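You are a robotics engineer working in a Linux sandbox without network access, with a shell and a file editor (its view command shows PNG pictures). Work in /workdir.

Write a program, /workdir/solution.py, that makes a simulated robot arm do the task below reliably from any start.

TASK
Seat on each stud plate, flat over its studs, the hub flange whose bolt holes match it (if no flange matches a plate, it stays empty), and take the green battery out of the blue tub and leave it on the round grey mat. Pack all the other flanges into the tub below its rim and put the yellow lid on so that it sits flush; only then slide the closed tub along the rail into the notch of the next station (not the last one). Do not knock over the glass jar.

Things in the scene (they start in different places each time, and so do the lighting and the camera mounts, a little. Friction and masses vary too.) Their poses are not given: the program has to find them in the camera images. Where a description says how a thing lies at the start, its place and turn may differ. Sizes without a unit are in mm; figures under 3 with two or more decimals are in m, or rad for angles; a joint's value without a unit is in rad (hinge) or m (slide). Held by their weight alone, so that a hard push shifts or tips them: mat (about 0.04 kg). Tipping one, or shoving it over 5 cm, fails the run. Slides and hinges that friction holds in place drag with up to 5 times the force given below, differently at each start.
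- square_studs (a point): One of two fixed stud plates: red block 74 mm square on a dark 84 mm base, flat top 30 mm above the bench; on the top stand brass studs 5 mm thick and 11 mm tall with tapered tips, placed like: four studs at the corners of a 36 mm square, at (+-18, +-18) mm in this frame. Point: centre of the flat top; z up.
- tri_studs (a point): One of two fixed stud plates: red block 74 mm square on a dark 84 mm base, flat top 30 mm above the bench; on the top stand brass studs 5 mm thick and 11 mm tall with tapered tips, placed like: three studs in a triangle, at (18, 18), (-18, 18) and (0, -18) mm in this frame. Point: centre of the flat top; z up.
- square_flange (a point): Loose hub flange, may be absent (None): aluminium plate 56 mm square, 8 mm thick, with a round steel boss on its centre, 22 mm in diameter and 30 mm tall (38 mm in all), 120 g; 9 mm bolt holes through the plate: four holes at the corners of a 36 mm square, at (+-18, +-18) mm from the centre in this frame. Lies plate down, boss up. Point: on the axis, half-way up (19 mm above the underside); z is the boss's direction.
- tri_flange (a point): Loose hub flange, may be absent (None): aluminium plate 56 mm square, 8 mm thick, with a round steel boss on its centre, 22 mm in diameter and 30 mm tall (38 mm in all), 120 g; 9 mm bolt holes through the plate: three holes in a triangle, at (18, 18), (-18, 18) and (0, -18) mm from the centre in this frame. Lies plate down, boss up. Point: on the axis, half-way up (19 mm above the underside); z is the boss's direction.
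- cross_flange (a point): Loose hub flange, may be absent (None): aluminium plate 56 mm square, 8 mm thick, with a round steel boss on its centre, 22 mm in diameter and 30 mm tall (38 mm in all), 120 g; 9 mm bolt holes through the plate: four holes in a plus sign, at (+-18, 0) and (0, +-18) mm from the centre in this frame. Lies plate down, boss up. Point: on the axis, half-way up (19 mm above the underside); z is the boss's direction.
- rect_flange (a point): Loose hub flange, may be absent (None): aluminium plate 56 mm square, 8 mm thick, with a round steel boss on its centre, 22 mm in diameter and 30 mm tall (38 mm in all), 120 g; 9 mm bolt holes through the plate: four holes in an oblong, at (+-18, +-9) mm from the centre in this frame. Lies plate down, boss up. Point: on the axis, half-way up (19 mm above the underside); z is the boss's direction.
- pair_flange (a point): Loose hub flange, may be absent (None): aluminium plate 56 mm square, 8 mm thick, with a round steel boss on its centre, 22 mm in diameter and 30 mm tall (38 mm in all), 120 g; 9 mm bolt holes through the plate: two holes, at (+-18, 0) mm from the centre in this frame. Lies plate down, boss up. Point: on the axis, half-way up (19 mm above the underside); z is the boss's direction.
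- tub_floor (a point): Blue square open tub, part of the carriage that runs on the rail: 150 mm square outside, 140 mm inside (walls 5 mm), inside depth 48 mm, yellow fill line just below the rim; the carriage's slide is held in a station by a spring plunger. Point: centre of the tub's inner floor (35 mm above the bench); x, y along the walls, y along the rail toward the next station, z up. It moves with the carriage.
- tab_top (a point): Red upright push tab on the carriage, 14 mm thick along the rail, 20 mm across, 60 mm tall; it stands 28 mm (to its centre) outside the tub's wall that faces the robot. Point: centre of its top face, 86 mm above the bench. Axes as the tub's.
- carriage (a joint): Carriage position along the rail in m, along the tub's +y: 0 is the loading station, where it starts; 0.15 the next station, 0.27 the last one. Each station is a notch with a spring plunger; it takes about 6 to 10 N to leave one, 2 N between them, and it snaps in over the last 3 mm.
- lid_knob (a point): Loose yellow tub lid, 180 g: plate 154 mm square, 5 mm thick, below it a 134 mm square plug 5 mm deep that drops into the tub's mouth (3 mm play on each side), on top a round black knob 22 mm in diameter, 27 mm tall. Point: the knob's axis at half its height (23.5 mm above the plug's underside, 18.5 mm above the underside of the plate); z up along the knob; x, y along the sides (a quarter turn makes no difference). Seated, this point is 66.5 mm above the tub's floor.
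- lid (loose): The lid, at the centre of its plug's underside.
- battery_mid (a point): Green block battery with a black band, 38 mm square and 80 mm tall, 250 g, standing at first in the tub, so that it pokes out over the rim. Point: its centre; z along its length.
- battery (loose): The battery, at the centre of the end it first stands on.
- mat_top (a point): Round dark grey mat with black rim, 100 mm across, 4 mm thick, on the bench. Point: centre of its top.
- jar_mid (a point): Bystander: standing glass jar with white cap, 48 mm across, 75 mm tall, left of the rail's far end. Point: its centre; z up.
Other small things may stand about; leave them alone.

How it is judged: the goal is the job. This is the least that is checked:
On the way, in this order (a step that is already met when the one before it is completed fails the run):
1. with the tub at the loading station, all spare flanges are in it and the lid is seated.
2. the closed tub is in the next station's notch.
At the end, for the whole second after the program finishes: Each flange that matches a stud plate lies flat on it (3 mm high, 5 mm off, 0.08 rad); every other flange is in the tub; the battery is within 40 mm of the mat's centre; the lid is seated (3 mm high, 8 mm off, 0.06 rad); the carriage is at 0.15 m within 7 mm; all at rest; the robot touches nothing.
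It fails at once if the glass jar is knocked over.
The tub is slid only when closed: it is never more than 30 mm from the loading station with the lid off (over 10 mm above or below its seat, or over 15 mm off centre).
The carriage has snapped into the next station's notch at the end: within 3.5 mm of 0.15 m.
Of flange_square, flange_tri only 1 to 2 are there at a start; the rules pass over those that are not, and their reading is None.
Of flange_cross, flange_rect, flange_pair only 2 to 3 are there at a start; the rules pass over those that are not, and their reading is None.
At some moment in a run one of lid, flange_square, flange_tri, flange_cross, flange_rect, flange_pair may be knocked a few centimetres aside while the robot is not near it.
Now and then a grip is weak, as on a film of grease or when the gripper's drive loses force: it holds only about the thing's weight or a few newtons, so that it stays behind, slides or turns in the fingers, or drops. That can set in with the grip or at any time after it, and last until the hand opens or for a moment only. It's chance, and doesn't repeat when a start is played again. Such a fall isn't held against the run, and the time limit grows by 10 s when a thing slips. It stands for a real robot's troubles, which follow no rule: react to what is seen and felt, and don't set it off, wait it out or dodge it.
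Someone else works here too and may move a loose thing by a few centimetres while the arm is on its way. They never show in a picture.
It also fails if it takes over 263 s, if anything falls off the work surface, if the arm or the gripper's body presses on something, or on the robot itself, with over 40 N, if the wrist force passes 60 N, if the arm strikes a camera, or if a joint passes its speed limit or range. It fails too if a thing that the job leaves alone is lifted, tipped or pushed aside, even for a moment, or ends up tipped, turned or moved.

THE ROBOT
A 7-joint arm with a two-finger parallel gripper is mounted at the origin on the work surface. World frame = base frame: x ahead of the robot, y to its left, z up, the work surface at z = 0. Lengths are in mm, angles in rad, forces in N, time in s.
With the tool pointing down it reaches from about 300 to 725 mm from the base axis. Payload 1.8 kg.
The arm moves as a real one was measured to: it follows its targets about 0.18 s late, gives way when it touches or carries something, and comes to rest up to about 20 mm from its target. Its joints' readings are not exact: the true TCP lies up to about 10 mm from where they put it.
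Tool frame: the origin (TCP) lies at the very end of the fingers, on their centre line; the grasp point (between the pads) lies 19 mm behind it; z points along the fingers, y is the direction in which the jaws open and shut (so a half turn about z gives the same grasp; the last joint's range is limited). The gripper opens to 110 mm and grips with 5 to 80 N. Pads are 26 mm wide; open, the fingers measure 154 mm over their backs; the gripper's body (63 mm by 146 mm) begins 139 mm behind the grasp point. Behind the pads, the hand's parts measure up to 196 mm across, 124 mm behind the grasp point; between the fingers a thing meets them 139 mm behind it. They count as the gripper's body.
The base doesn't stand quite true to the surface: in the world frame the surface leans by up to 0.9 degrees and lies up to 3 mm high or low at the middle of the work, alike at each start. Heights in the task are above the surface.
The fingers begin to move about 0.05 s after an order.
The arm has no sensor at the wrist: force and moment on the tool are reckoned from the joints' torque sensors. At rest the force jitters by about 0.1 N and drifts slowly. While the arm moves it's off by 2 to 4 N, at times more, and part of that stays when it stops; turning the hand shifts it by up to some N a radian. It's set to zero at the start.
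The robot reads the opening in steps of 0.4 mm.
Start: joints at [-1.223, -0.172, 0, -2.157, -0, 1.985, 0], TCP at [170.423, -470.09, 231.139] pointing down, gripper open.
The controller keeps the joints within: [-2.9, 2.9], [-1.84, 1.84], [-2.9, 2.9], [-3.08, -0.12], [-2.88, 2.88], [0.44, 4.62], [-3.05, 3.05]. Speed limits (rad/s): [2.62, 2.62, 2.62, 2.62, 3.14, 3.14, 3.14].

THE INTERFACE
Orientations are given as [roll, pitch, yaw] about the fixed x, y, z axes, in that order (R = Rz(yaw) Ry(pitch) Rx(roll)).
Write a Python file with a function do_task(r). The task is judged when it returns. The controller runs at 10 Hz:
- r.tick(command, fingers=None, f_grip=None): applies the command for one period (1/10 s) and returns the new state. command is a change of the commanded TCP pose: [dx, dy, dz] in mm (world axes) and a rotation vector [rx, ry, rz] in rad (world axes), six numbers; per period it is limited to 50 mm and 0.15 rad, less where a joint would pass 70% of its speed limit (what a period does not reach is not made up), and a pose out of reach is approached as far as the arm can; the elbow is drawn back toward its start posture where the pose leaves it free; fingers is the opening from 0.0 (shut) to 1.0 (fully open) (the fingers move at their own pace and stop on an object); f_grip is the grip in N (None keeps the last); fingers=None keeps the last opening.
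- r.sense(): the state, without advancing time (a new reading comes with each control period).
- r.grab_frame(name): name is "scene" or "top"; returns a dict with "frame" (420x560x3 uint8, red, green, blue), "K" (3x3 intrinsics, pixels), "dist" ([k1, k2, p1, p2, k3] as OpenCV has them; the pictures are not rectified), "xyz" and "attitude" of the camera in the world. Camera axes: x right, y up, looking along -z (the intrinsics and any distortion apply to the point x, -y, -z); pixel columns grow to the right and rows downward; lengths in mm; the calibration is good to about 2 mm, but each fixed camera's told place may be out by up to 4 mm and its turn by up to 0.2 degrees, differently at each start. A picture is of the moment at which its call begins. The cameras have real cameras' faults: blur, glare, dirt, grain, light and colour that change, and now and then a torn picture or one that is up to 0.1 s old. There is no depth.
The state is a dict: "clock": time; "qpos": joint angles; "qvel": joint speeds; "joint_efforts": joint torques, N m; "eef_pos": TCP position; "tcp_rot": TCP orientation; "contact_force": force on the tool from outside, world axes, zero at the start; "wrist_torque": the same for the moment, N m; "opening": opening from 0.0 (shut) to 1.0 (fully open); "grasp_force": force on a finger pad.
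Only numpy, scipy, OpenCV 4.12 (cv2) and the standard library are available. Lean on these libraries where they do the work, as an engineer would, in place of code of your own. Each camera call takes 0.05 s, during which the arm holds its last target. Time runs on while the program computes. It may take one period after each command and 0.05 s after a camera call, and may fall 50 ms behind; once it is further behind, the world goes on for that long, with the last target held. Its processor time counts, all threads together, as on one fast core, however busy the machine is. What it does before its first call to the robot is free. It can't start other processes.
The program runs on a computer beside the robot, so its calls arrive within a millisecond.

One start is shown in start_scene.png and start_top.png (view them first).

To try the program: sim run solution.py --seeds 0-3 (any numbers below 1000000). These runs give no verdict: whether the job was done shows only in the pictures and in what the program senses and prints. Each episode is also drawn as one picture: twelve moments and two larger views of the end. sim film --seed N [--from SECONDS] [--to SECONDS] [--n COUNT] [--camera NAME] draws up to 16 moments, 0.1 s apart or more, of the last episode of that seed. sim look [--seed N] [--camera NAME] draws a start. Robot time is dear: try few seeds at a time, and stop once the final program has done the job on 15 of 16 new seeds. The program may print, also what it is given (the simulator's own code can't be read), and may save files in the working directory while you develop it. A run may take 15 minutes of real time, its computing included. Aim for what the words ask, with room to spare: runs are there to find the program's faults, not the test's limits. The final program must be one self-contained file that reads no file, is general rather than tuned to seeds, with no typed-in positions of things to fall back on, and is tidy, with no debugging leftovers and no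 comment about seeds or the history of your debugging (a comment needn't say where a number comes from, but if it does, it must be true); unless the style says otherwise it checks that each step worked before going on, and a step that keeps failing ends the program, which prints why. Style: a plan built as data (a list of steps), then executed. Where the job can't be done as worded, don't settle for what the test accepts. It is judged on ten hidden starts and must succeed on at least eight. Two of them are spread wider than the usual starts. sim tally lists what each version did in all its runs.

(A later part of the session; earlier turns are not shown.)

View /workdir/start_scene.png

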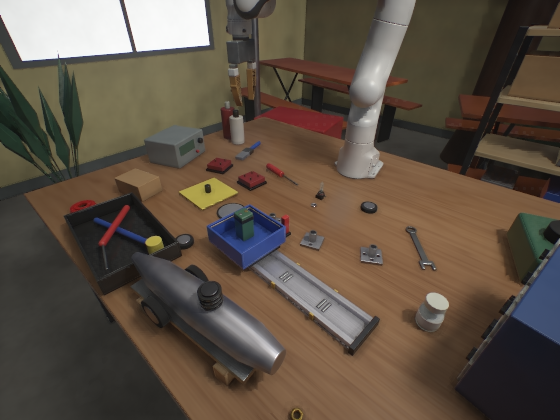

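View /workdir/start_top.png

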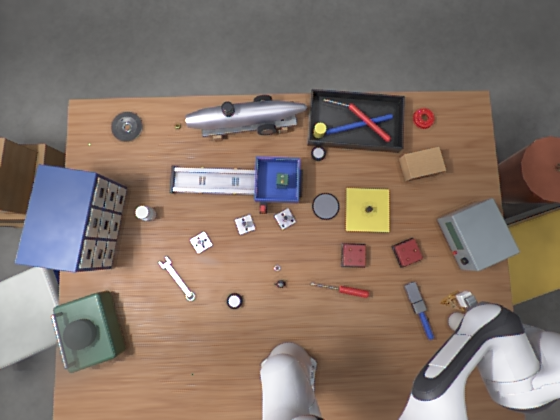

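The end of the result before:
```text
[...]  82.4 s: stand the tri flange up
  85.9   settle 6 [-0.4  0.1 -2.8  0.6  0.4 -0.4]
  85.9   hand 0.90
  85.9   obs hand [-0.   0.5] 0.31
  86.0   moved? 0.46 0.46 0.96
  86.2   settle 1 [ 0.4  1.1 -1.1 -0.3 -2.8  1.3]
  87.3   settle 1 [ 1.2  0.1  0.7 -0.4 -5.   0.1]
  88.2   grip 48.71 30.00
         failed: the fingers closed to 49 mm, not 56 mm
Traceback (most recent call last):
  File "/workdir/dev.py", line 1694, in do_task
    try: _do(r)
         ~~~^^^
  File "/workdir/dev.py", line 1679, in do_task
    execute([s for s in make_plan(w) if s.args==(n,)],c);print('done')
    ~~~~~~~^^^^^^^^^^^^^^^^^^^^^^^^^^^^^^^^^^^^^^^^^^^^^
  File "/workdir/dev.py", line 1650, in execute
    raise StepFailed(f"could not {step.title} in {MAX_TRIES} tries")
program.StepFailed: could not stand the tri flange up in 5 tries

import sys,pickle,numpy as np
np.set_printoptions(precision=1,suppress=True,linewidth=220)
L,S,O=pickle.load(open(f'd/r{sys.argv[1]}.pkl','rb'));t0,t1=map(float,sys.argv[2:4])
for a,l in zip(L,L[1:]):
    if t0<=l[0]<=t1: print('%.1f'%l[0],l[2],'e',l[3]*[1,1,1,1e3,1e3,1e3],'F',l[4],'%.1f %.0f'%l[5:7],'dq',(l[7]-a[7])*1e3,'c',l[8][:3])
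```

```bash
cd /workdir && python3 lg.py 20 41 45.5 | cut -c1-130; sim film --seed 20 --from 41 --to 46 --n 12
```

```text
41.1 [529.3  92.9  52.2] e [-0.5  0.6 -1.4  1.1  0.1 -0.1] F [-2.6 -3.7  1.1] 49.8 30 dq [ 3.7  0.7 -3.4 -0.4  0.   1.2 -0. ] c [-
41.2 [529.4  93.1  50.9] e [-0.6  0.4 -1.4  1.2  1.1 -0.6] F [-2.4 -4.   0.5] 49.8 30 dq [ 3.7  1.9 -3.3 -1.5 -0.   4.4 -0. ] c [-
41.3 [529.2  93.2  49. ] e [-0.3  0.2 -1.3  1.3  1.2 -0.9] F [-2.2 -3.7  0.6] 49.8 30 dq [ 3.4  3.1 -3.2 -1.7 -0.   4.8  0. ] c [-
41.4 [529.1  93.3  46.9] e [-0.2  0.2 -1.2  1.3  0.9 -1. ] F [-2.5 -3.   2. ] 49.8 30 dq [ 3.2  3.8 -3.1 -1.1  0.   4.7 -0. ] c [-
41.5 [529.7  93.5  46.6] e [-0.9 -0.1 -2.9  1.3  2.7 -1.4] F [-3.2 -3.3  3.2] 49.8 30 dq [ 3.   1.  -2.6 -0.   0.   2.8  0. ] c [-
41.6 [529.8  93.5  46.6] e [-0.9  0.  -4.9  1.7  3.  -1.5] F [-3.4 -3.2  3.4] 49.8 30 dq [ 3.   0.  -2.9 -0.   0.   0.2  0. ] c [ 
41.7 [529.9  93.5  46.5] e [-1.  -0.  -6.8  2.   3.3 -1.8] F [-3.5 -2.9  4.1] 50.1 30 dq [ 2.5  0.2 -2.4 -0.  -0.   0.5 -0. ] c [ 
41.8 [530.   93.5  46.4] e [-1.1 -0.1 -8.7  2.2  3.6 -2. ] F [-3.6 -2.9  5.5] 50.1 30 dq [ 1.9  0.3 -1.7 -0.   0.   0.6  0. ] c [ 
41.9 [530.1  93.6  46.3] e [ -1.2  -0.1 -10.6   2.3   3.9  -1.9] F [-3.8 -3.1  6.5] 50.1 30 dq [ 1.8  0.3 -1.7 -0.   0.3  0.5  0. 
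42.1 [530.4  93.2  45.9] e [-0.2  0.4  0.3  1.9  4.4 -0.1] F [-2.8 -3.1  3.2] 53.3 5 dq [ 3.7  0.8 -4.6 -0.   1.4  1.5 -0. ] c [ 0
42.2 [530.6  93.3  45.4] e [-0.4  0.3 -1.1  1.5  4.7  0.5] F [-3.6 -3.7  4.6] 53.3 5 dq [ 2.1  1.1 -2.1  0.   0.9  1.5 -0.1] c [-7
42.3 [530.4  93.4  45.1] e [-0.3  0.2 -4.5  1.3  4.  -0.6] F [-3.5 -4.3  5.5] 53.3 5 dq [ 2.   0.6 -2.  -0.   1.   0.  -1.8] c [-4
42.4 [530.4  93.3  45.1] e [-0.8  0.  -6.7  0.6  3.8 -1.9] F [-3.1 -3.9  5.5] 53.3 5 dq [ 1.4 -0.  -1.9  0.   1.7  0.  -3. ] c [-3
42.5 [530.4  93.2  45.2] e [-1.8 -0.5 -7.  -0.3  3.8 -1.5] F [-2.5 -3.5  4.8] 53.3 5 dq [ 1.4 -0.4 -2.  -0.2  1.9 -0.  -1.6] c [-4
42.6 [529.5  92.5  45.4] e [-2.9 -0.8 -6.3 -0.3  3.5 -1. ] F [-1.5 -3.1  3.2] 53.3 5 dq [ 1.4 -2.6 -2.4 -2.9  1.1 -0.  -1.3] c [-1
42.7 [527.2  90.5  45.3] e [-3.2 -0.3 -5.   0.6  1.7 -1. ] F [-1.7 -3.1  3.7] 53.3 5 dq [ 0.4 -5.2 -3.2 -7.1  0.5  0.  -3. ] c [-1
42.8 [523.8  87.9  45.4] e [-3.3  0.5 -3.8  1.1 -0.8 -1. ] F [-0.5 -1.6  3.4] 53.3 5 dq [  0.   -7.8  -3.7 -10.3   1.7   0.   -4.9
42.9 [519.7  85.2  45.4] e [-2.9  1.1 -2.9  1.3 -1.9 -0.9] F [-0.9 -2.7  3.2] 53.3 5 dq [  0.  -10.6  -3.8 -14.7   1.9   3.   -4.9
43.0 [515.4  82.9  45.3] e [-2.6  1.3 -2.3  1.  -0.4 -0.6] F [-1.8 -4.1  1.5] 52.2 5 dq [ -0.  -12.4  -3.2 -18.1   1.8   7.3  -4.1
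43.1 [509.2  80.4  44.5] e [-0.4  1.6 -1.3  1.8 -3.9 -0.4] F [-0.9 -3.6  3.7] 51.9 5 dq [  0.  -12.2  -2.7 -18.8   1.2   3.1  -3.2
43.2 [504.4  78.4  44.7] e [ 0.5  1.4 -1.8  2.  -4.6 -0.4] F [-1.8 -3.7  3. ] 51.9 5 dq [ -0.  -12.7  -2.2 -16.6   1.3   3.3  -3.1
43.3 [500.5  76.8  44.5] e [ 0.5  0.9 -2.2  1.5 -2.6 -0.4] F [-1.9 -3.6  3.6] 51.9 5 dq [ -0.  -11.4  -2.2 -17.    1.5   7.8  -3.3
43.4 [497.8  75.4  44.4] e [-0.7  0.2 -3.2  0.4  1.8 -0.4] F [-2.1 -3.3  4.6] 51.9 5 dq [ -0.  -10.2  -2.1 -15.7   1.8  10.   -3.4
43.5 [495.2  73.9  44.2] e [-1.8 -0.4 -4.6 -0.6  5.4 -0.3] F [-0.9 -3.8  5.4] 51.9 5 dq [  0.   -9.1  -2.2 -14.2   1.6   8.8  -3.4
43.6 [492.8  72.5  44. ] e [-3.  -0.9 -6.3 -1.4  8.6 -0.2] F [-1.1 -3.3  6.7] 51.9 5 dq [  0.   -8.3  -2.3 -12.9   1.4   7.8  -3.3
43.7 [490.6  71.1  43.7] e [-4.2 -1.3 -8.2 -2.  11.5 -0.2] F [-0.3 -2.8  7.9] 51.9 5 dq [ -0.   -7.4  -2.3 -12.1   1.1   7.7  -3.1
43.8 [488.7  69.8  43.3] e [ -5.5  -1.8 -10.6  -2.7  14.8  -0.1] F [-0.  -2.9  8.2] 51.9 5 dq [  0.   -6.7  -2.1 -11.2   1.1   7.8
43.9 [487.   68.6  43.1] e [ -6.7  -2.2 -13.1  -3.2  17.6  -0.1] F [-0.  -1.9  9.3] 52.2 5 dq [ 0.  -6.  -1.9 -9.8  0.8  6.7 -2.5]
44.0 [485.1  67.4  42.6] e [ -7.1  -2.3 -15.4  -3.1  18.4  -0.1] F [-0.2 -1.9 10.7] 52.2 5 dq [-0.  -4.8 -1.8 -8.   0.1  4.  -1.9]
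44.1 [482.9  66.2  42.2] e [ -6.6  -1.9 -17.1  -2.6  16.5   0.2] F [ 0.2 -2.2 11.2] 52.2 5 dq [ 0.  -3.7 -1.7 -5.7 -0.   0.  -1.4]
44.6 [456.8  59.7  25.6] e [  0.1   0.    0.1   3.9 -28.6   2. ] F [-2.5 -4.4  1. ] 64.1 0 dq [  0.    1.6  -5.9 -41.7   0.   -2.3
44.7 [456.8  59.7  25.6] e [  0.1   0.    0.8   3.9 -28.6   1.4] F [-2.3 -4.4  1.1] 64.1 0 dq [-0.  -0.1  0.  -0.  -0.   0.  -0.6]
44.8 [457.2  59.8  27.2] e [ -0.4  -0.    3.    3.8 -26.8   0.9] F [-1.8 -4.5  0. ] 64.1 0 dq [ 0.  -3.7 -0.   0.  -0.  -1.9 -0.5]
44.9 [455.   59.3  33.5] e [  1.9   0.5   5.6   5.1 -32.4   0.8] F [-3.  -3.3 -1.3] 64.1 0 dq [  0.  -16.5  -0.    1.5   0.  -23.7
45.0 [455.3  59.   48.3] e [  1.6   0.7   5.9   6.3 -33.3   0.8] F [-2.8 -3.6 -1.7] 64.1 0 dq [  0.1 -31.6  -0.    9.6  -0.  -42.3
45.1 [458.3  59.   71. ] e [ -1.5   0.7   3.6   6.9 -26.3   0.8] F [-0.6 -4.4 -0.5] 64.1 0 dq [  0.4 -44.7  -0.2  16.2   0.  -54. 
45.2 [459.4  58.7  96.2] e [ -2.5   1.   -0.1   7.4 -16.9   0.9] F [-1.2 -3.3  2.2] 64.1 0 dq [  0.7 -52.8  -0.6  13.1  -0.  -56.7
45.3 [458.   57.1 117.9] e [-1.   1.8 -3.6  7.1 -6.2  1.2] F [-2.6 -3.7  2. ] 64.1 0 dq [  0.1 -50.9  -2.5   4.4   0.  -44.7  -0. 
45.4 [456.8  52.7 133. ] e [ 1.   2.3 -5.9  5.   3.5  0.1] F [-3.1 -3.   1.2] 64.1 0 dq [ -0.  -38.   -9.7   0.    0.2 -28.1   0.1
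45.5 [457.4  43.  140.9] e [ 1.9  2.4 -6.2  1.6 10.3  3.9] F [-2.6 -2.6  0.9] 64.1 0 dq [ -6.6 -19.6 -15.9  -0.   -0.  -12.5   8.1
picture: /workdir/pics/part_1_20.png
```

View /workdir/pics/part_1_20.png

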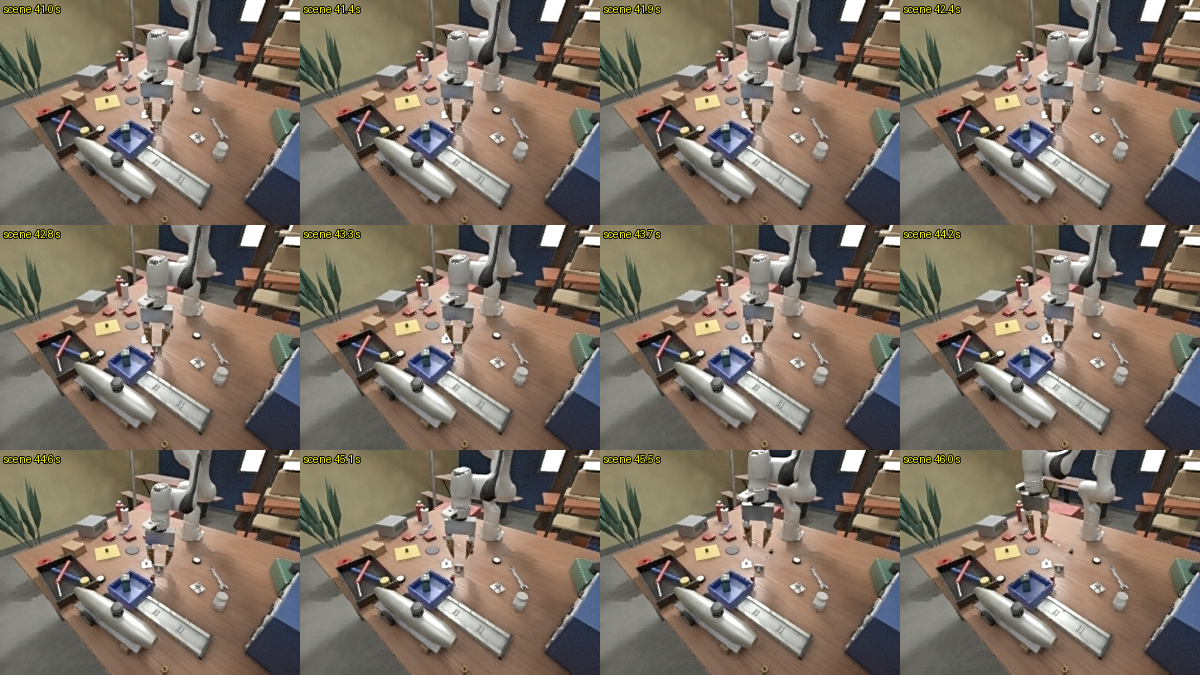

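```bash
cd /workdir && python3 - <<'P'
from ed import Ed
e=Ed('src/d_task.py')
s=open('src/d_task.py').read()
a=s.index("        self.lower(goal)\n\n        arm.grip = 5.0"); b=s.index("    # ---- the steps of the job")
s=s[:a]+'''        self.put_down(name, goal)

        # The fingers go to either side of the boss and push against the top of the plate.
        arm.line(at_height(arm.target.pos, 75))
        arm.fingers = 32.0
        ahead = about_z(bearing(goal.rot[:, 2]))[:, 0]
        for reach, height in ((45, 75), (45, 38), (-55, 38)):
            arm.line(at_height(goal.pos + reach * ahead, height), speed=70, limit=12)

'''+s[b:]
s=s.replace('to a bare spot and roll it over its lower edge.','to a bare spot and tip it onto its plate.')
open('src/d_task.py','w').write(s)
s=open('src/c_arm.py').read()
s=s.replace("if not -7 < self.opening - width < 3:","if not 0.85 * width - 4 < self.opening < width + 3:  # The pads are soft.")
open('src/c_arm.py','w').write(s)
s=open('src/b_world.py').read()
s=s.replace("propped / 300","propped / 150")
s=s.replace('''        return self.rest(best_of(found, name)[0], self.covers(*self.loose))''','''        thing, = best_of(found, f"{name} flange" if name in PATTERNS else name)
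        return self.rest(thing, self.covers(*self.loose))''')
open('src/b_world.py','w').write(s)
P
bash gt.sh 20; grep -v -e cand -e settle -e hand d/r20.txt | tail -50
```

```text
seed 20: ran (32.23 s, 13.68 s of it while the program computed)
  peaks (forces smoothed over 0.04 s; joint_speed as a share of its limit): {'wrist_N': 6.25, 'joint_speed': 0.35}; upsets: ['flange_cross was moved 26 mm at 4.3 s']
             looking again: cannot find the tri flange
             looking again: cannot find the tri flange
    Traceback (most recent call last):
      File "/workdir/dev.py", line 1694, in do_task
        try: _do(r)
             ~~~^^^
      File "/workdir/dev.py", line 1678, in do_task
        survey_patiently(c);print(w.loose[n].pos,w.loose[n].tilt)
        ~~~~~~~~~~~~~~~~^^^
      File "/workdir/dev.py", line 1665, in survey_patiently
        cell.survey()
        ~~~~~~~~~~~^^
      File "/workdir/dev.py", line 1248, in survey
        self.world.update([self.view("top", 3), self.view("scene", 3)])
        ~~~~~~~~~~~~~~~~~^^^^^^^^^^^^^^^^^^^^^^^^^^^^^^^^^^^^^^^^^^^^^^
      File "/workdir/dev.py", line 848, in update
        flange = self.find_dropped(name, "grey", FLANGE_ON_SIDE)
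      File "/workdir/dev.py", line 800, in find_dropped
        thing, = best_of(found, f"{name} flange" if name in PATTERNS else name)
                 ~~~~~~~^^^^^^^^^^^^^^^^^^^^^^^^^^^^^^^^^^^^^^^^^^^^^^^^^^^^^^^
      File "/workdir/dev.py", line 530, in best_of
        raise StepFailed(f"cannot find the {name}")
    program.StepFailed: cannot find the tri flange
    
1 run
   6.3   moved? 0.85 0.88 0.18
   8.8   touch [502.7 139.3  10.7] [-1.4 -0.8 -4.2] 5.88
   9.7   grip 18.92 36.00
   9.7   obs held [0. 0. 0.] 0.00
  17.1   rest [476.7 286.6   0. ] [-0.5 -2.  -0.6] 0.15 0.28 0.36
  17.8   rest [459. 301.   0.] [ 0.  -0.3 -0.4] 0.02 0.86 0.86
  18.4   dropped [508. 435.   0.] []
  19.4   dropped [ 238. -468.    0.] []
  20.3   dropped [259. 189.   0.] []
  21.2   dropped [ 640. -111.    0.] []
         looking again: cannot find the tri flange
  22.9   rest [ 547.  -320.9    0. ] [-0.   0.3 -0.4] 0.02 0.83 0.84
  22.9   rest [709.9  52.6  35. ] [0.4 0.3 0.1] 0.01 0.67 0.67
  23.0   rest [478.3 -24.    0. ] [-0.4 -0.3 -0.7] 0.01 0.87 0.88
  23.1   rest [459. 301.   0.] [-0.1 -0.3 -0.5] 0.02 0.85 0.85
  24.4   dropped [ 730. -132.    0.] []
  25.2   dropped [ 235. -468.    0.] []
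  26.0   dropped [ 640. -111.    0.] []
  26.6   dropped [505. 438.   0.] []
         looking again: cannot find the tri flange
  27.3   rest [ 547. -321.    0.] [-0.2  0.5 -0.3] 0.02 0.83 0.84
  27.4   rest [709.9  52.6  35. ] [0.6 0.3 0.3] 0.01 0.67 0.67
  27.4   rest [478.3 -24.    0. ] [-0.5 -0.4 -0.7] 0.01 0.87 0.88
  27.6   rest [459. 301.   0.] [-0.1 -0.3 -0.4] 0.02 0.85 0.85
  28.6   dropped [505. 438.   0.] []
  29.4   dropped [ 727. -132.    0.] []
  30.1   dropped [ 235. -468.    0.] []
  30.9   dropped [ 640. -111.    0.] []
Traceback (most recent call last):
  File "/workdir/dev.py", line 1694, in do_task
    try: _do(r)
         ~~~^^^
  File "/workdir/dev.py", line 1678, in do_task
    survey_patiently(c);print(w.loose[n].pos,w.loose[n].tilt)
    ~~~~~~~~~~~~~~~~^^^
  File "/workdir/dev.py", line 1665, in survey_patiently
    cell.survey()
    ~~~~~~~~~~~^^
  File "/workdir/dev.py", line 1248, in survey
    self.world.update([self.view("top", 3), self.view("scene", 3)])
    ~~~~~~~~~~~~~~~~~^^^^^^^^^^^^^^^^^^^^^^^^^^^^^^^^^^^^^^^^^^^^^^
  File "/workdir/dev.py", line 848, in update
    flange = self.find_dropped(name, "grey", FLANGE_ON_SIDE)
  File "/workdir/dev.py", line 800, in find_dropped
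    thing, = best_of(found, f"{name} flange" if name in PATTERNS else name)
             ~~~~~~~^^^^^^^^^^^^^^^^^^^^^^^^^^^^^^^^^^^^^^^^^^^^^^^^^^^^^^^
  File "/workdir/dev.py", line 530, in best_of
    raise StepFailed(f"cannot find the {name}")
program.StepFailed: cannot find the tri flange
```

```bash
cd /workdir && cat at.py t10.py; python3 at.py 20,17,640,-111,60 20,17,505,438,60 20,17,235,-468,60 20,17,727,-132,60
```

View /workdir/a.png

```text
import sys,pickle
from geo import *
R=[];n=465
for a in sys.argv[1:]:
    s,t,x,y,w=a.split(',');L,S,O=pickle.load(open(f'd/r{s}.pkl','rb'));i=min((i for i,v in enumerate(S[:-1]) if v[1]=='top'),key=lambda i:abs(S[i][0]-float(t)));p=np.array([float(x),float(y),30])
    for c in(0,1):
        cam=Cam(S[i+c][2]);u=cam.proj(p);k=n/(float(w)*cam.K[0,0]/np.linalg.norm(p-cam.p))
        R.append(cv2.warpAffine(S[i+c][2]['frame'],np.array([[k,0,n/2-k*u[0]],[0,k,n/2-k*u[1]]]),(n,n),flags=cv2.INTER_CUBIC))
R+=[R[0]*0]*(-len(R)%4);cv2.imwrite('a.png',np.vstack([np.hstack(R[i:i+4]) for i in range(0,len(R),4)])[...,::-1])
import t2
from t2 import *
t2.DEBUG=lambda *a: print(*[np.round(x,2) for x in a[1:]]) if a[0]=='  dropped' else 0
T=[]
for s,last in(('D19',16),('D20',56),('D21',31)):
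    L,S,O=pickle.load(open(f'd/r{s}.pkl','rb'));V=[View(Camera.told(f),f['frame']) for _,_,f in S[:2]];W=World(V)
    for i in [i for i,x in enumerate(S[:-1]) if x[1]=='top' and x[0]<last][1:]:
        U=[View(v.camera,S[i+k][2]['frame']) for k,v in enumerate(V)];old=dict(W.loose);t0=time.time()
        try: W.update(U)
        except StepFailed as e: print('FAIL',e)
        for n,t in W.loose.items():
            if apart(t.pos,old[n].pos)>5: print(s,S[i][0],n,t.pos,t.tilt,time.time()-t0,W.free_spot());T+=[tile(v,t) for v in U]
sheet(T,8)
```

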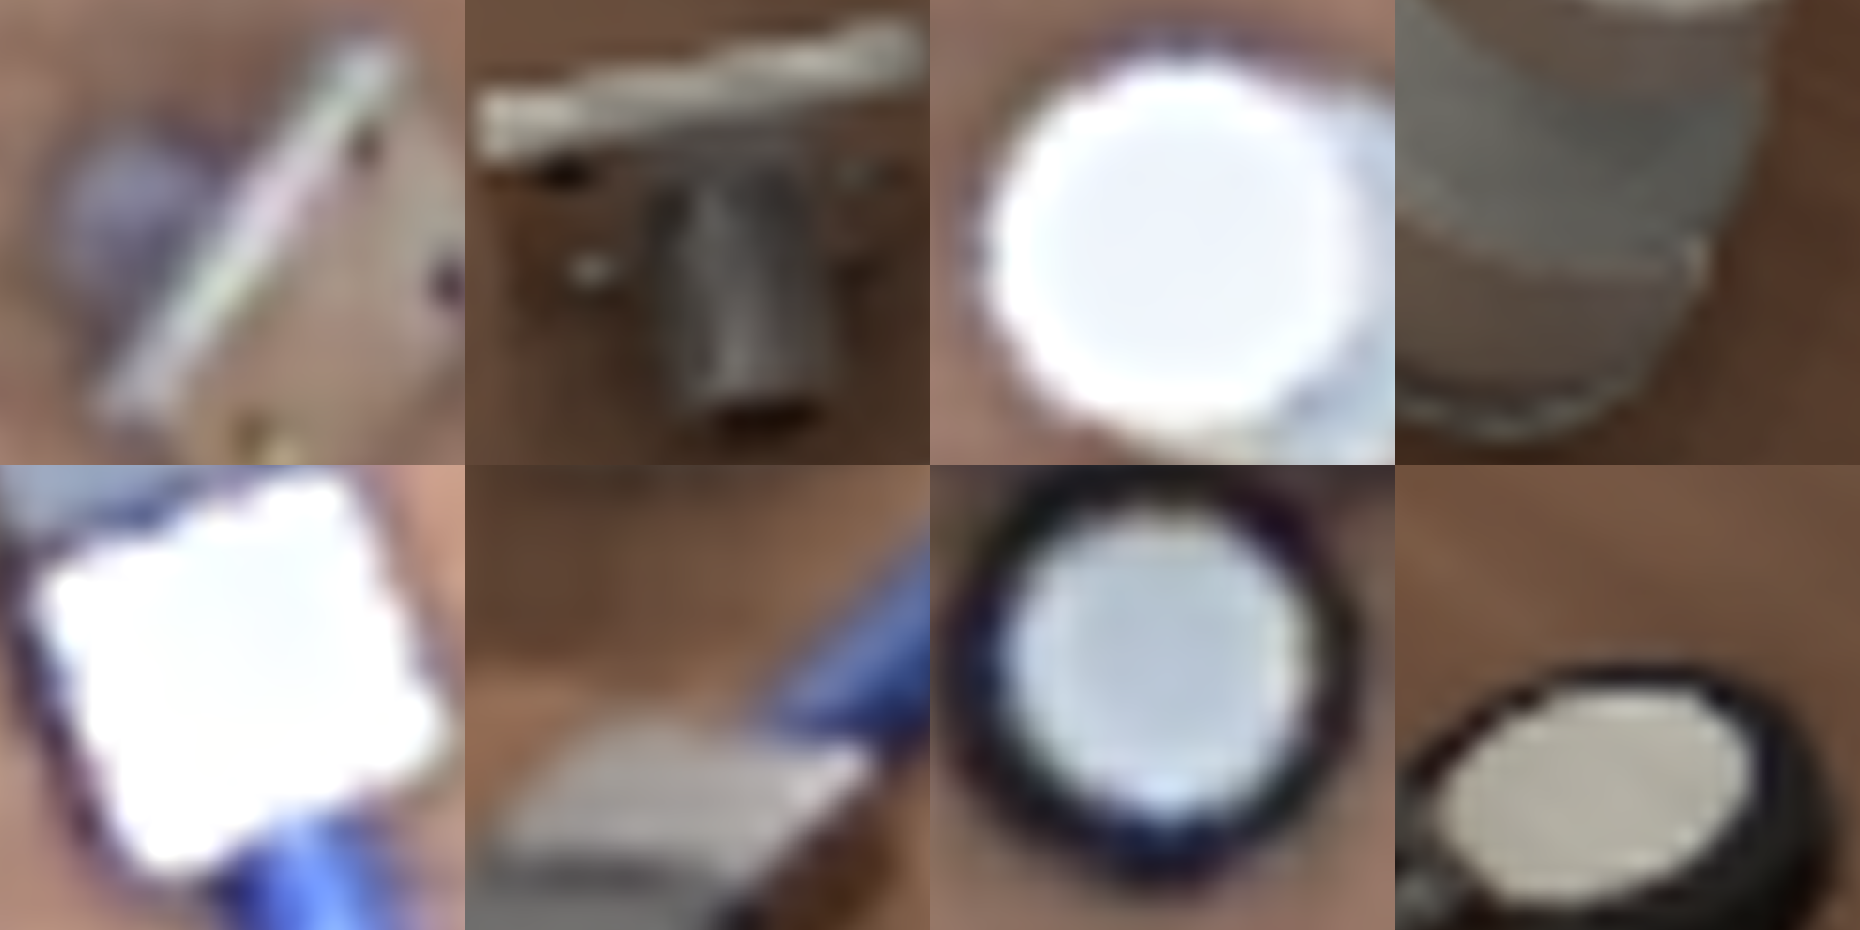

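```bash
cd /workdir && cp d/r20.pkl d/rT20.pkl; cp d/r21.pkl d/rT21.pkl; cp src/b_world.py b_world.bak; cat t2.py | head -30; python3 - <<'P'
s=open('src/b_world.py').read()
a=s.index("    def novelty"); b=s.index("    def free_spot")
s=s[:a]+'''    def novelty(self, area, colour):
        """Where the top picture differs from the first one, above all if it has this colour."""
        now, then = (area.lay(views[0], 30) for views in (self.views, self.first_views))
        ratio = np.uint8(np.clip(128 + 128 * np.log((now + 20.0) / (then + 20.0)), 0, 255))
        change = cv2.absdiff(ratio, cv2.medianBlur(ratio, 51))  # Less that of the light.
        change[np.minimum(now, then) > 200] = 0
        return ramp(change.max(2), 6, 22) * (0.3 + 0.7 * colour_score(now, colour))

    def poses_at(self, spot, name, colour, lean):
        """The likeliest poses of a thing near a spot, upright or fallen over by the given lean.

        Their match is the share of the change since the first pictures that they explain.
        """
        covers, top = self.covers(*self.loose), self.views[0].camera
        views = [new._replace(backdrop=old.image) for new, old in zip(self.views, self.first_views)]
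        area, guesses = Map(spot, (100, 100)), []
        score = self.novelty(area, colour)

        def raised(thing, height):
            middle = thing.corners.mean(0)
            return replace(thing, pos=thing.pos + top.along_ray(middle, middle[2] + height) - middle)

        for tip, count in ((0, 5), (lean, 20)):
            for k in range(count):
                rot = about_z(k * np.pi / 10) @ turn((0, tip, 0))
                thing = replace(self.loose[name], pos=np.zeros(3), rot=rot)
                thing.pos = spot - at_height(thing.corners.mean(0), thing.corners[:, 2].min())
                outline = top.along_ray(thing.corners, 30)[:, :2] - spot[:2]
                hull = cv2.convexHull(outline.astype(np.float32))[:, 0]
                thing.pos += area.search(score, hull, period=0, least=-1)[0][1] - spot
                guesses.append(fit(raised(thing, self.support(spot)), views, covers=covers, rounds=3))
        for guess in best_of(guesses, name, 5):
            guess = fit(guess, views, covers=covers)
            for propped in (0, 10, 20):
                thing = fit(raised(guess, propped), views, covers=covers)
                DEBUG('  dropped', thing.pos, thing.tilt, bearing(thing.rot[:, 2]), thing.match, contrast(thing, self.views, covers))
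                yield replace(thing, match=thing.match - propped / 300)

    def find_dropped(self, name, colour, lean):
        """A thing that has come to lie somewhere new, in any pose."""
        area, found = Map(), []
        others = [self.loose[other] for other in self.flanges if other != name]
        spots = [spot for _, spot, _ in
                 area.search(self.novelty(area, colour), disc(50), period=0, count=12, least=0.08)
                 if in_reach(spot) and all(apart(spot, other.pos) > 20 for other in others)]
        for spot in spots[:4]:
            found += [pose for pose in self.poses_at(spot, name, colour, lean) if pose.match > 0.4]
            DEBUG('  dropped', spot, np.sort([100 * thing.match for thing in found])[::-1][:8])
            if any(pose.match > 1.25 for pose in found):
                break
        thing, = best_of(found, f"{name} flange" if name in PATTERNS else name)
        return self.rest(thing, self.covers(*self.loose))

'''+s[b:]
open('src/b_world.py','w').write(s)
s=open('t10.py').read()
s=s.replace("('D21',31))","('D21',31),('T20',24),('T21',20))").replace("T=[]","T=[];t2.bearing=lambda p:np.arctan2(p[1],p[0])")
open('t10.py','w').write(s)
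P
OMP_NUM_THREADS=1 python3 t10.py > t10.txt; grep -e '] \[' -e '^[DTF]' t10.txt
```

View /workdir/a.png

```text
from t1 import *
def DEBUG(*a): pass
exec(open('src/b_world.py').read())
import sys
def load(s):
    d=pickle.load(open(f'd/s{s}.pkl','rb'))
    return [View(Camera.told(d[c][0]),np.median([f['frame'] for f in d[c][:5]],0).astype(np.uint8)) for c in('top','scene')]
if __name__=='__main__':
  ROWS=[]
  for s in range(22):
    V=load(s);t0=time.time()
    tub=locate(TUB,V[:1],'blue',75,oblong(152,152))[0];tub.rot=about_z(wrap(tub.yaw,QUARTER))
    bat=fit(locate(BATTERY,V,'green',112,oblong(38,38),area=Map(tub.pos,(100,100)),base=35)[0],V[:1])
    tub=fit(tub,V[:1],covers=[bat])
    lid=locate(LID,V,'yellow',10,oblong(154,154))[0];pl=locate(PLATE,V,'red',28,oblong(76,76),4);print([round(p.match,2) for p in pl]);pl=pl[:2]
    base=adjust_cameras(V,[(tub,70,[bat]),(bat,60,[]),(lid,10,[tub,bat])]+[(p,25,[tub,bat]) for p in pl])
    bat=fit(bat,V);tub=fit(tub,V,covers=[bat]);cov=[tub,bat]
    pl=[fit(p,V,covers=cov) for p in pl]
    mat=fit(locate_mat(V),V,SHIFT,cov)
    tab=fit(Thing(TAB,tub.point((-103,50,0)),tub.rot),V,SHIFT,cov)
    print(s,'base',base[2],base[3:5]*1e3,'mat',mat.pos,round(mat.match,2),'tab',tub.local(tab.pos),round(tab.match,2))
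    cov.append(tab)
    M=Map();c=[]
    j=M.search(np.minimum(*[M.colour(v,75,'white') for v in V])+.3*M.colour(V[1],75,'white'),disc(44),0,2,0.05)
    jar=fit(Thing(JAR,j[0][1]),V,SHIFT);cov.append(jar)
    g=[M.colour(v,8,'grey') for v in V]
    for k,sc in enumerate(g):
        for st,p,R in M.search(sc,oblong(56,56),count=14,least=.3):
            if 270<np.hypot(*p[:2])<760 and all(apart(p,q[1])>20 for q in c): c.append((st,p,R,k))
    for st,p,R,k in c:
[499. -99.   0.] [81.44 81.38 75.32 74.62 64.35 64.22 63.97 63.65]
[ 484. -132.    0.] [81.44 81.44 81.38 81.38 75.32 75.14 74.87 74.62]
[241. 624.   0.] [81.44 81.44 81.38 81.38 75.32 75.14 74.87 74.62]
[160. 600.   0.] [81.44 81.44 81.38 81.38 75.32 75.14 74.87 74.62]
D19 14.3 battery [511.91 -75.29  29.  ] 1.5707963267948966 6.214759111404419 [616. -45.   0.]
D19 14.3 pair [437.11 262.26   0.  ] 0.0 6.2432403564453125 [616. -45.   0.]
[ 616. -144.    0.] [77.13 77.04 77.03 58.89 58.59 41.28 40.58 40.34]
[ 613. -180.    0.] [77.13 77.13 77.08 77.04 77.03 77.03 58.89 58.89]
[163. 606.   0.] [77.13 77.13 77.08 77.04 77.03 77.03 58.89 58.89]
[ 430. -591.    0.] [77.13 77.13 77.08 77.04 77.03 77.03 58.89 58.89]
D20 12.65 battery [ 621.39 -123.39   19.  ] 1.5707963267948966 5.973836898803711 [577. 225.   0.]
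D20 23.3083 battery [ 614.4  -122.94   19.  ] 1.5707963267948966 0.5067031383514404 [574. 231.   0.]
[ 406. -207.    0.] [67.56 67.16 66.83]
[ 436. -228.    0.] [67.56 67.56 67.48 67.16 66.83 66.83]
[160. 639.   0.] [67.56 67.56 67.48 67.16 66.83 66.83]
[ 445. -597.    0.] [67.56 67.56 67.48 67.16 66.83 66.83]
D20 38.5 battery [ 390.69 -192.     23.  ] 1.5707963267948966 5.600914478302002 [586. -69.   0.]
[505. 438.   0.] []
[ 238. -468.    0.] []
[ 466. -570.    0.] []
[601.  72.   0.] [58.76 54.18 50.66]
D20 51.15 pair [612.41  84.05  28.48] 2.0863453342538754 5.995260000228882 [604. -81.   0.]
D20 51.15 cross [458.93 300.93   0.  ] 0.0 6.02414870262146 [604. -81.   0.]
[700. -21.   0.] [86.91 86.74 86.32 68.4  68.14 57.   56.99 54.9 ]
[664. -24.   0.] [86.91 86.91 86.74 86.74 86.32 86.32 68.4  68.4 ]
[238. 627.   0.] [86.91 86.91 86.74 86.74 86.32 86.32 68.4  68.4 ]
[ 442. -582.    0.] [86.91 86.91 86.74 86.74 86.32 86.32 68.4  68.4 ]
D21 13.1083 battery [646.99 -21.19  19.  ] 1.5707963267948966 5.314964056015015 [ 604. -126.    0.]
[484. -24.   0.] [63.06 63.05 63.05 43.24]
[520. -21.   0.] [63.06 63.06 63.05 63.05 63.05 63.05 43.24 43.24]
[238. 627.   0.] [63.06 63.06 63.05 63.05 63.05 63.05 43.24 43.24]
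[ 442. -582.    0.] [63.06 63.06 63.05 63.05 63.05 63.05 43.24 43.24]
D21 29.6083 battery [465.06 -22.53  23.  ] 1.5707963267948966 5.0677454471588135 [ 610. -108.    0.]
[505. 435.   0.] []
[ 238. -468.    0.] []
[259. 189.   0.] []
[ 640. -111.    0.] [52.46 52.06 40.8 ]
T20 16.6 cross [459.01 300.96   0.  ] 0.0 6.597539663314819 [514.  90.   0.]
T20 16.6 tri [ 627.86 -122.55   23.97] 1.9714217715845173 6.622129201889038 [514.  90.   0.]
[268. 231.   0.] []
[ 733. -123.    0.] []
[451. 390.   0.] []
[ 229. -399.    0.] []
FAIL cannot find the tri flange
```

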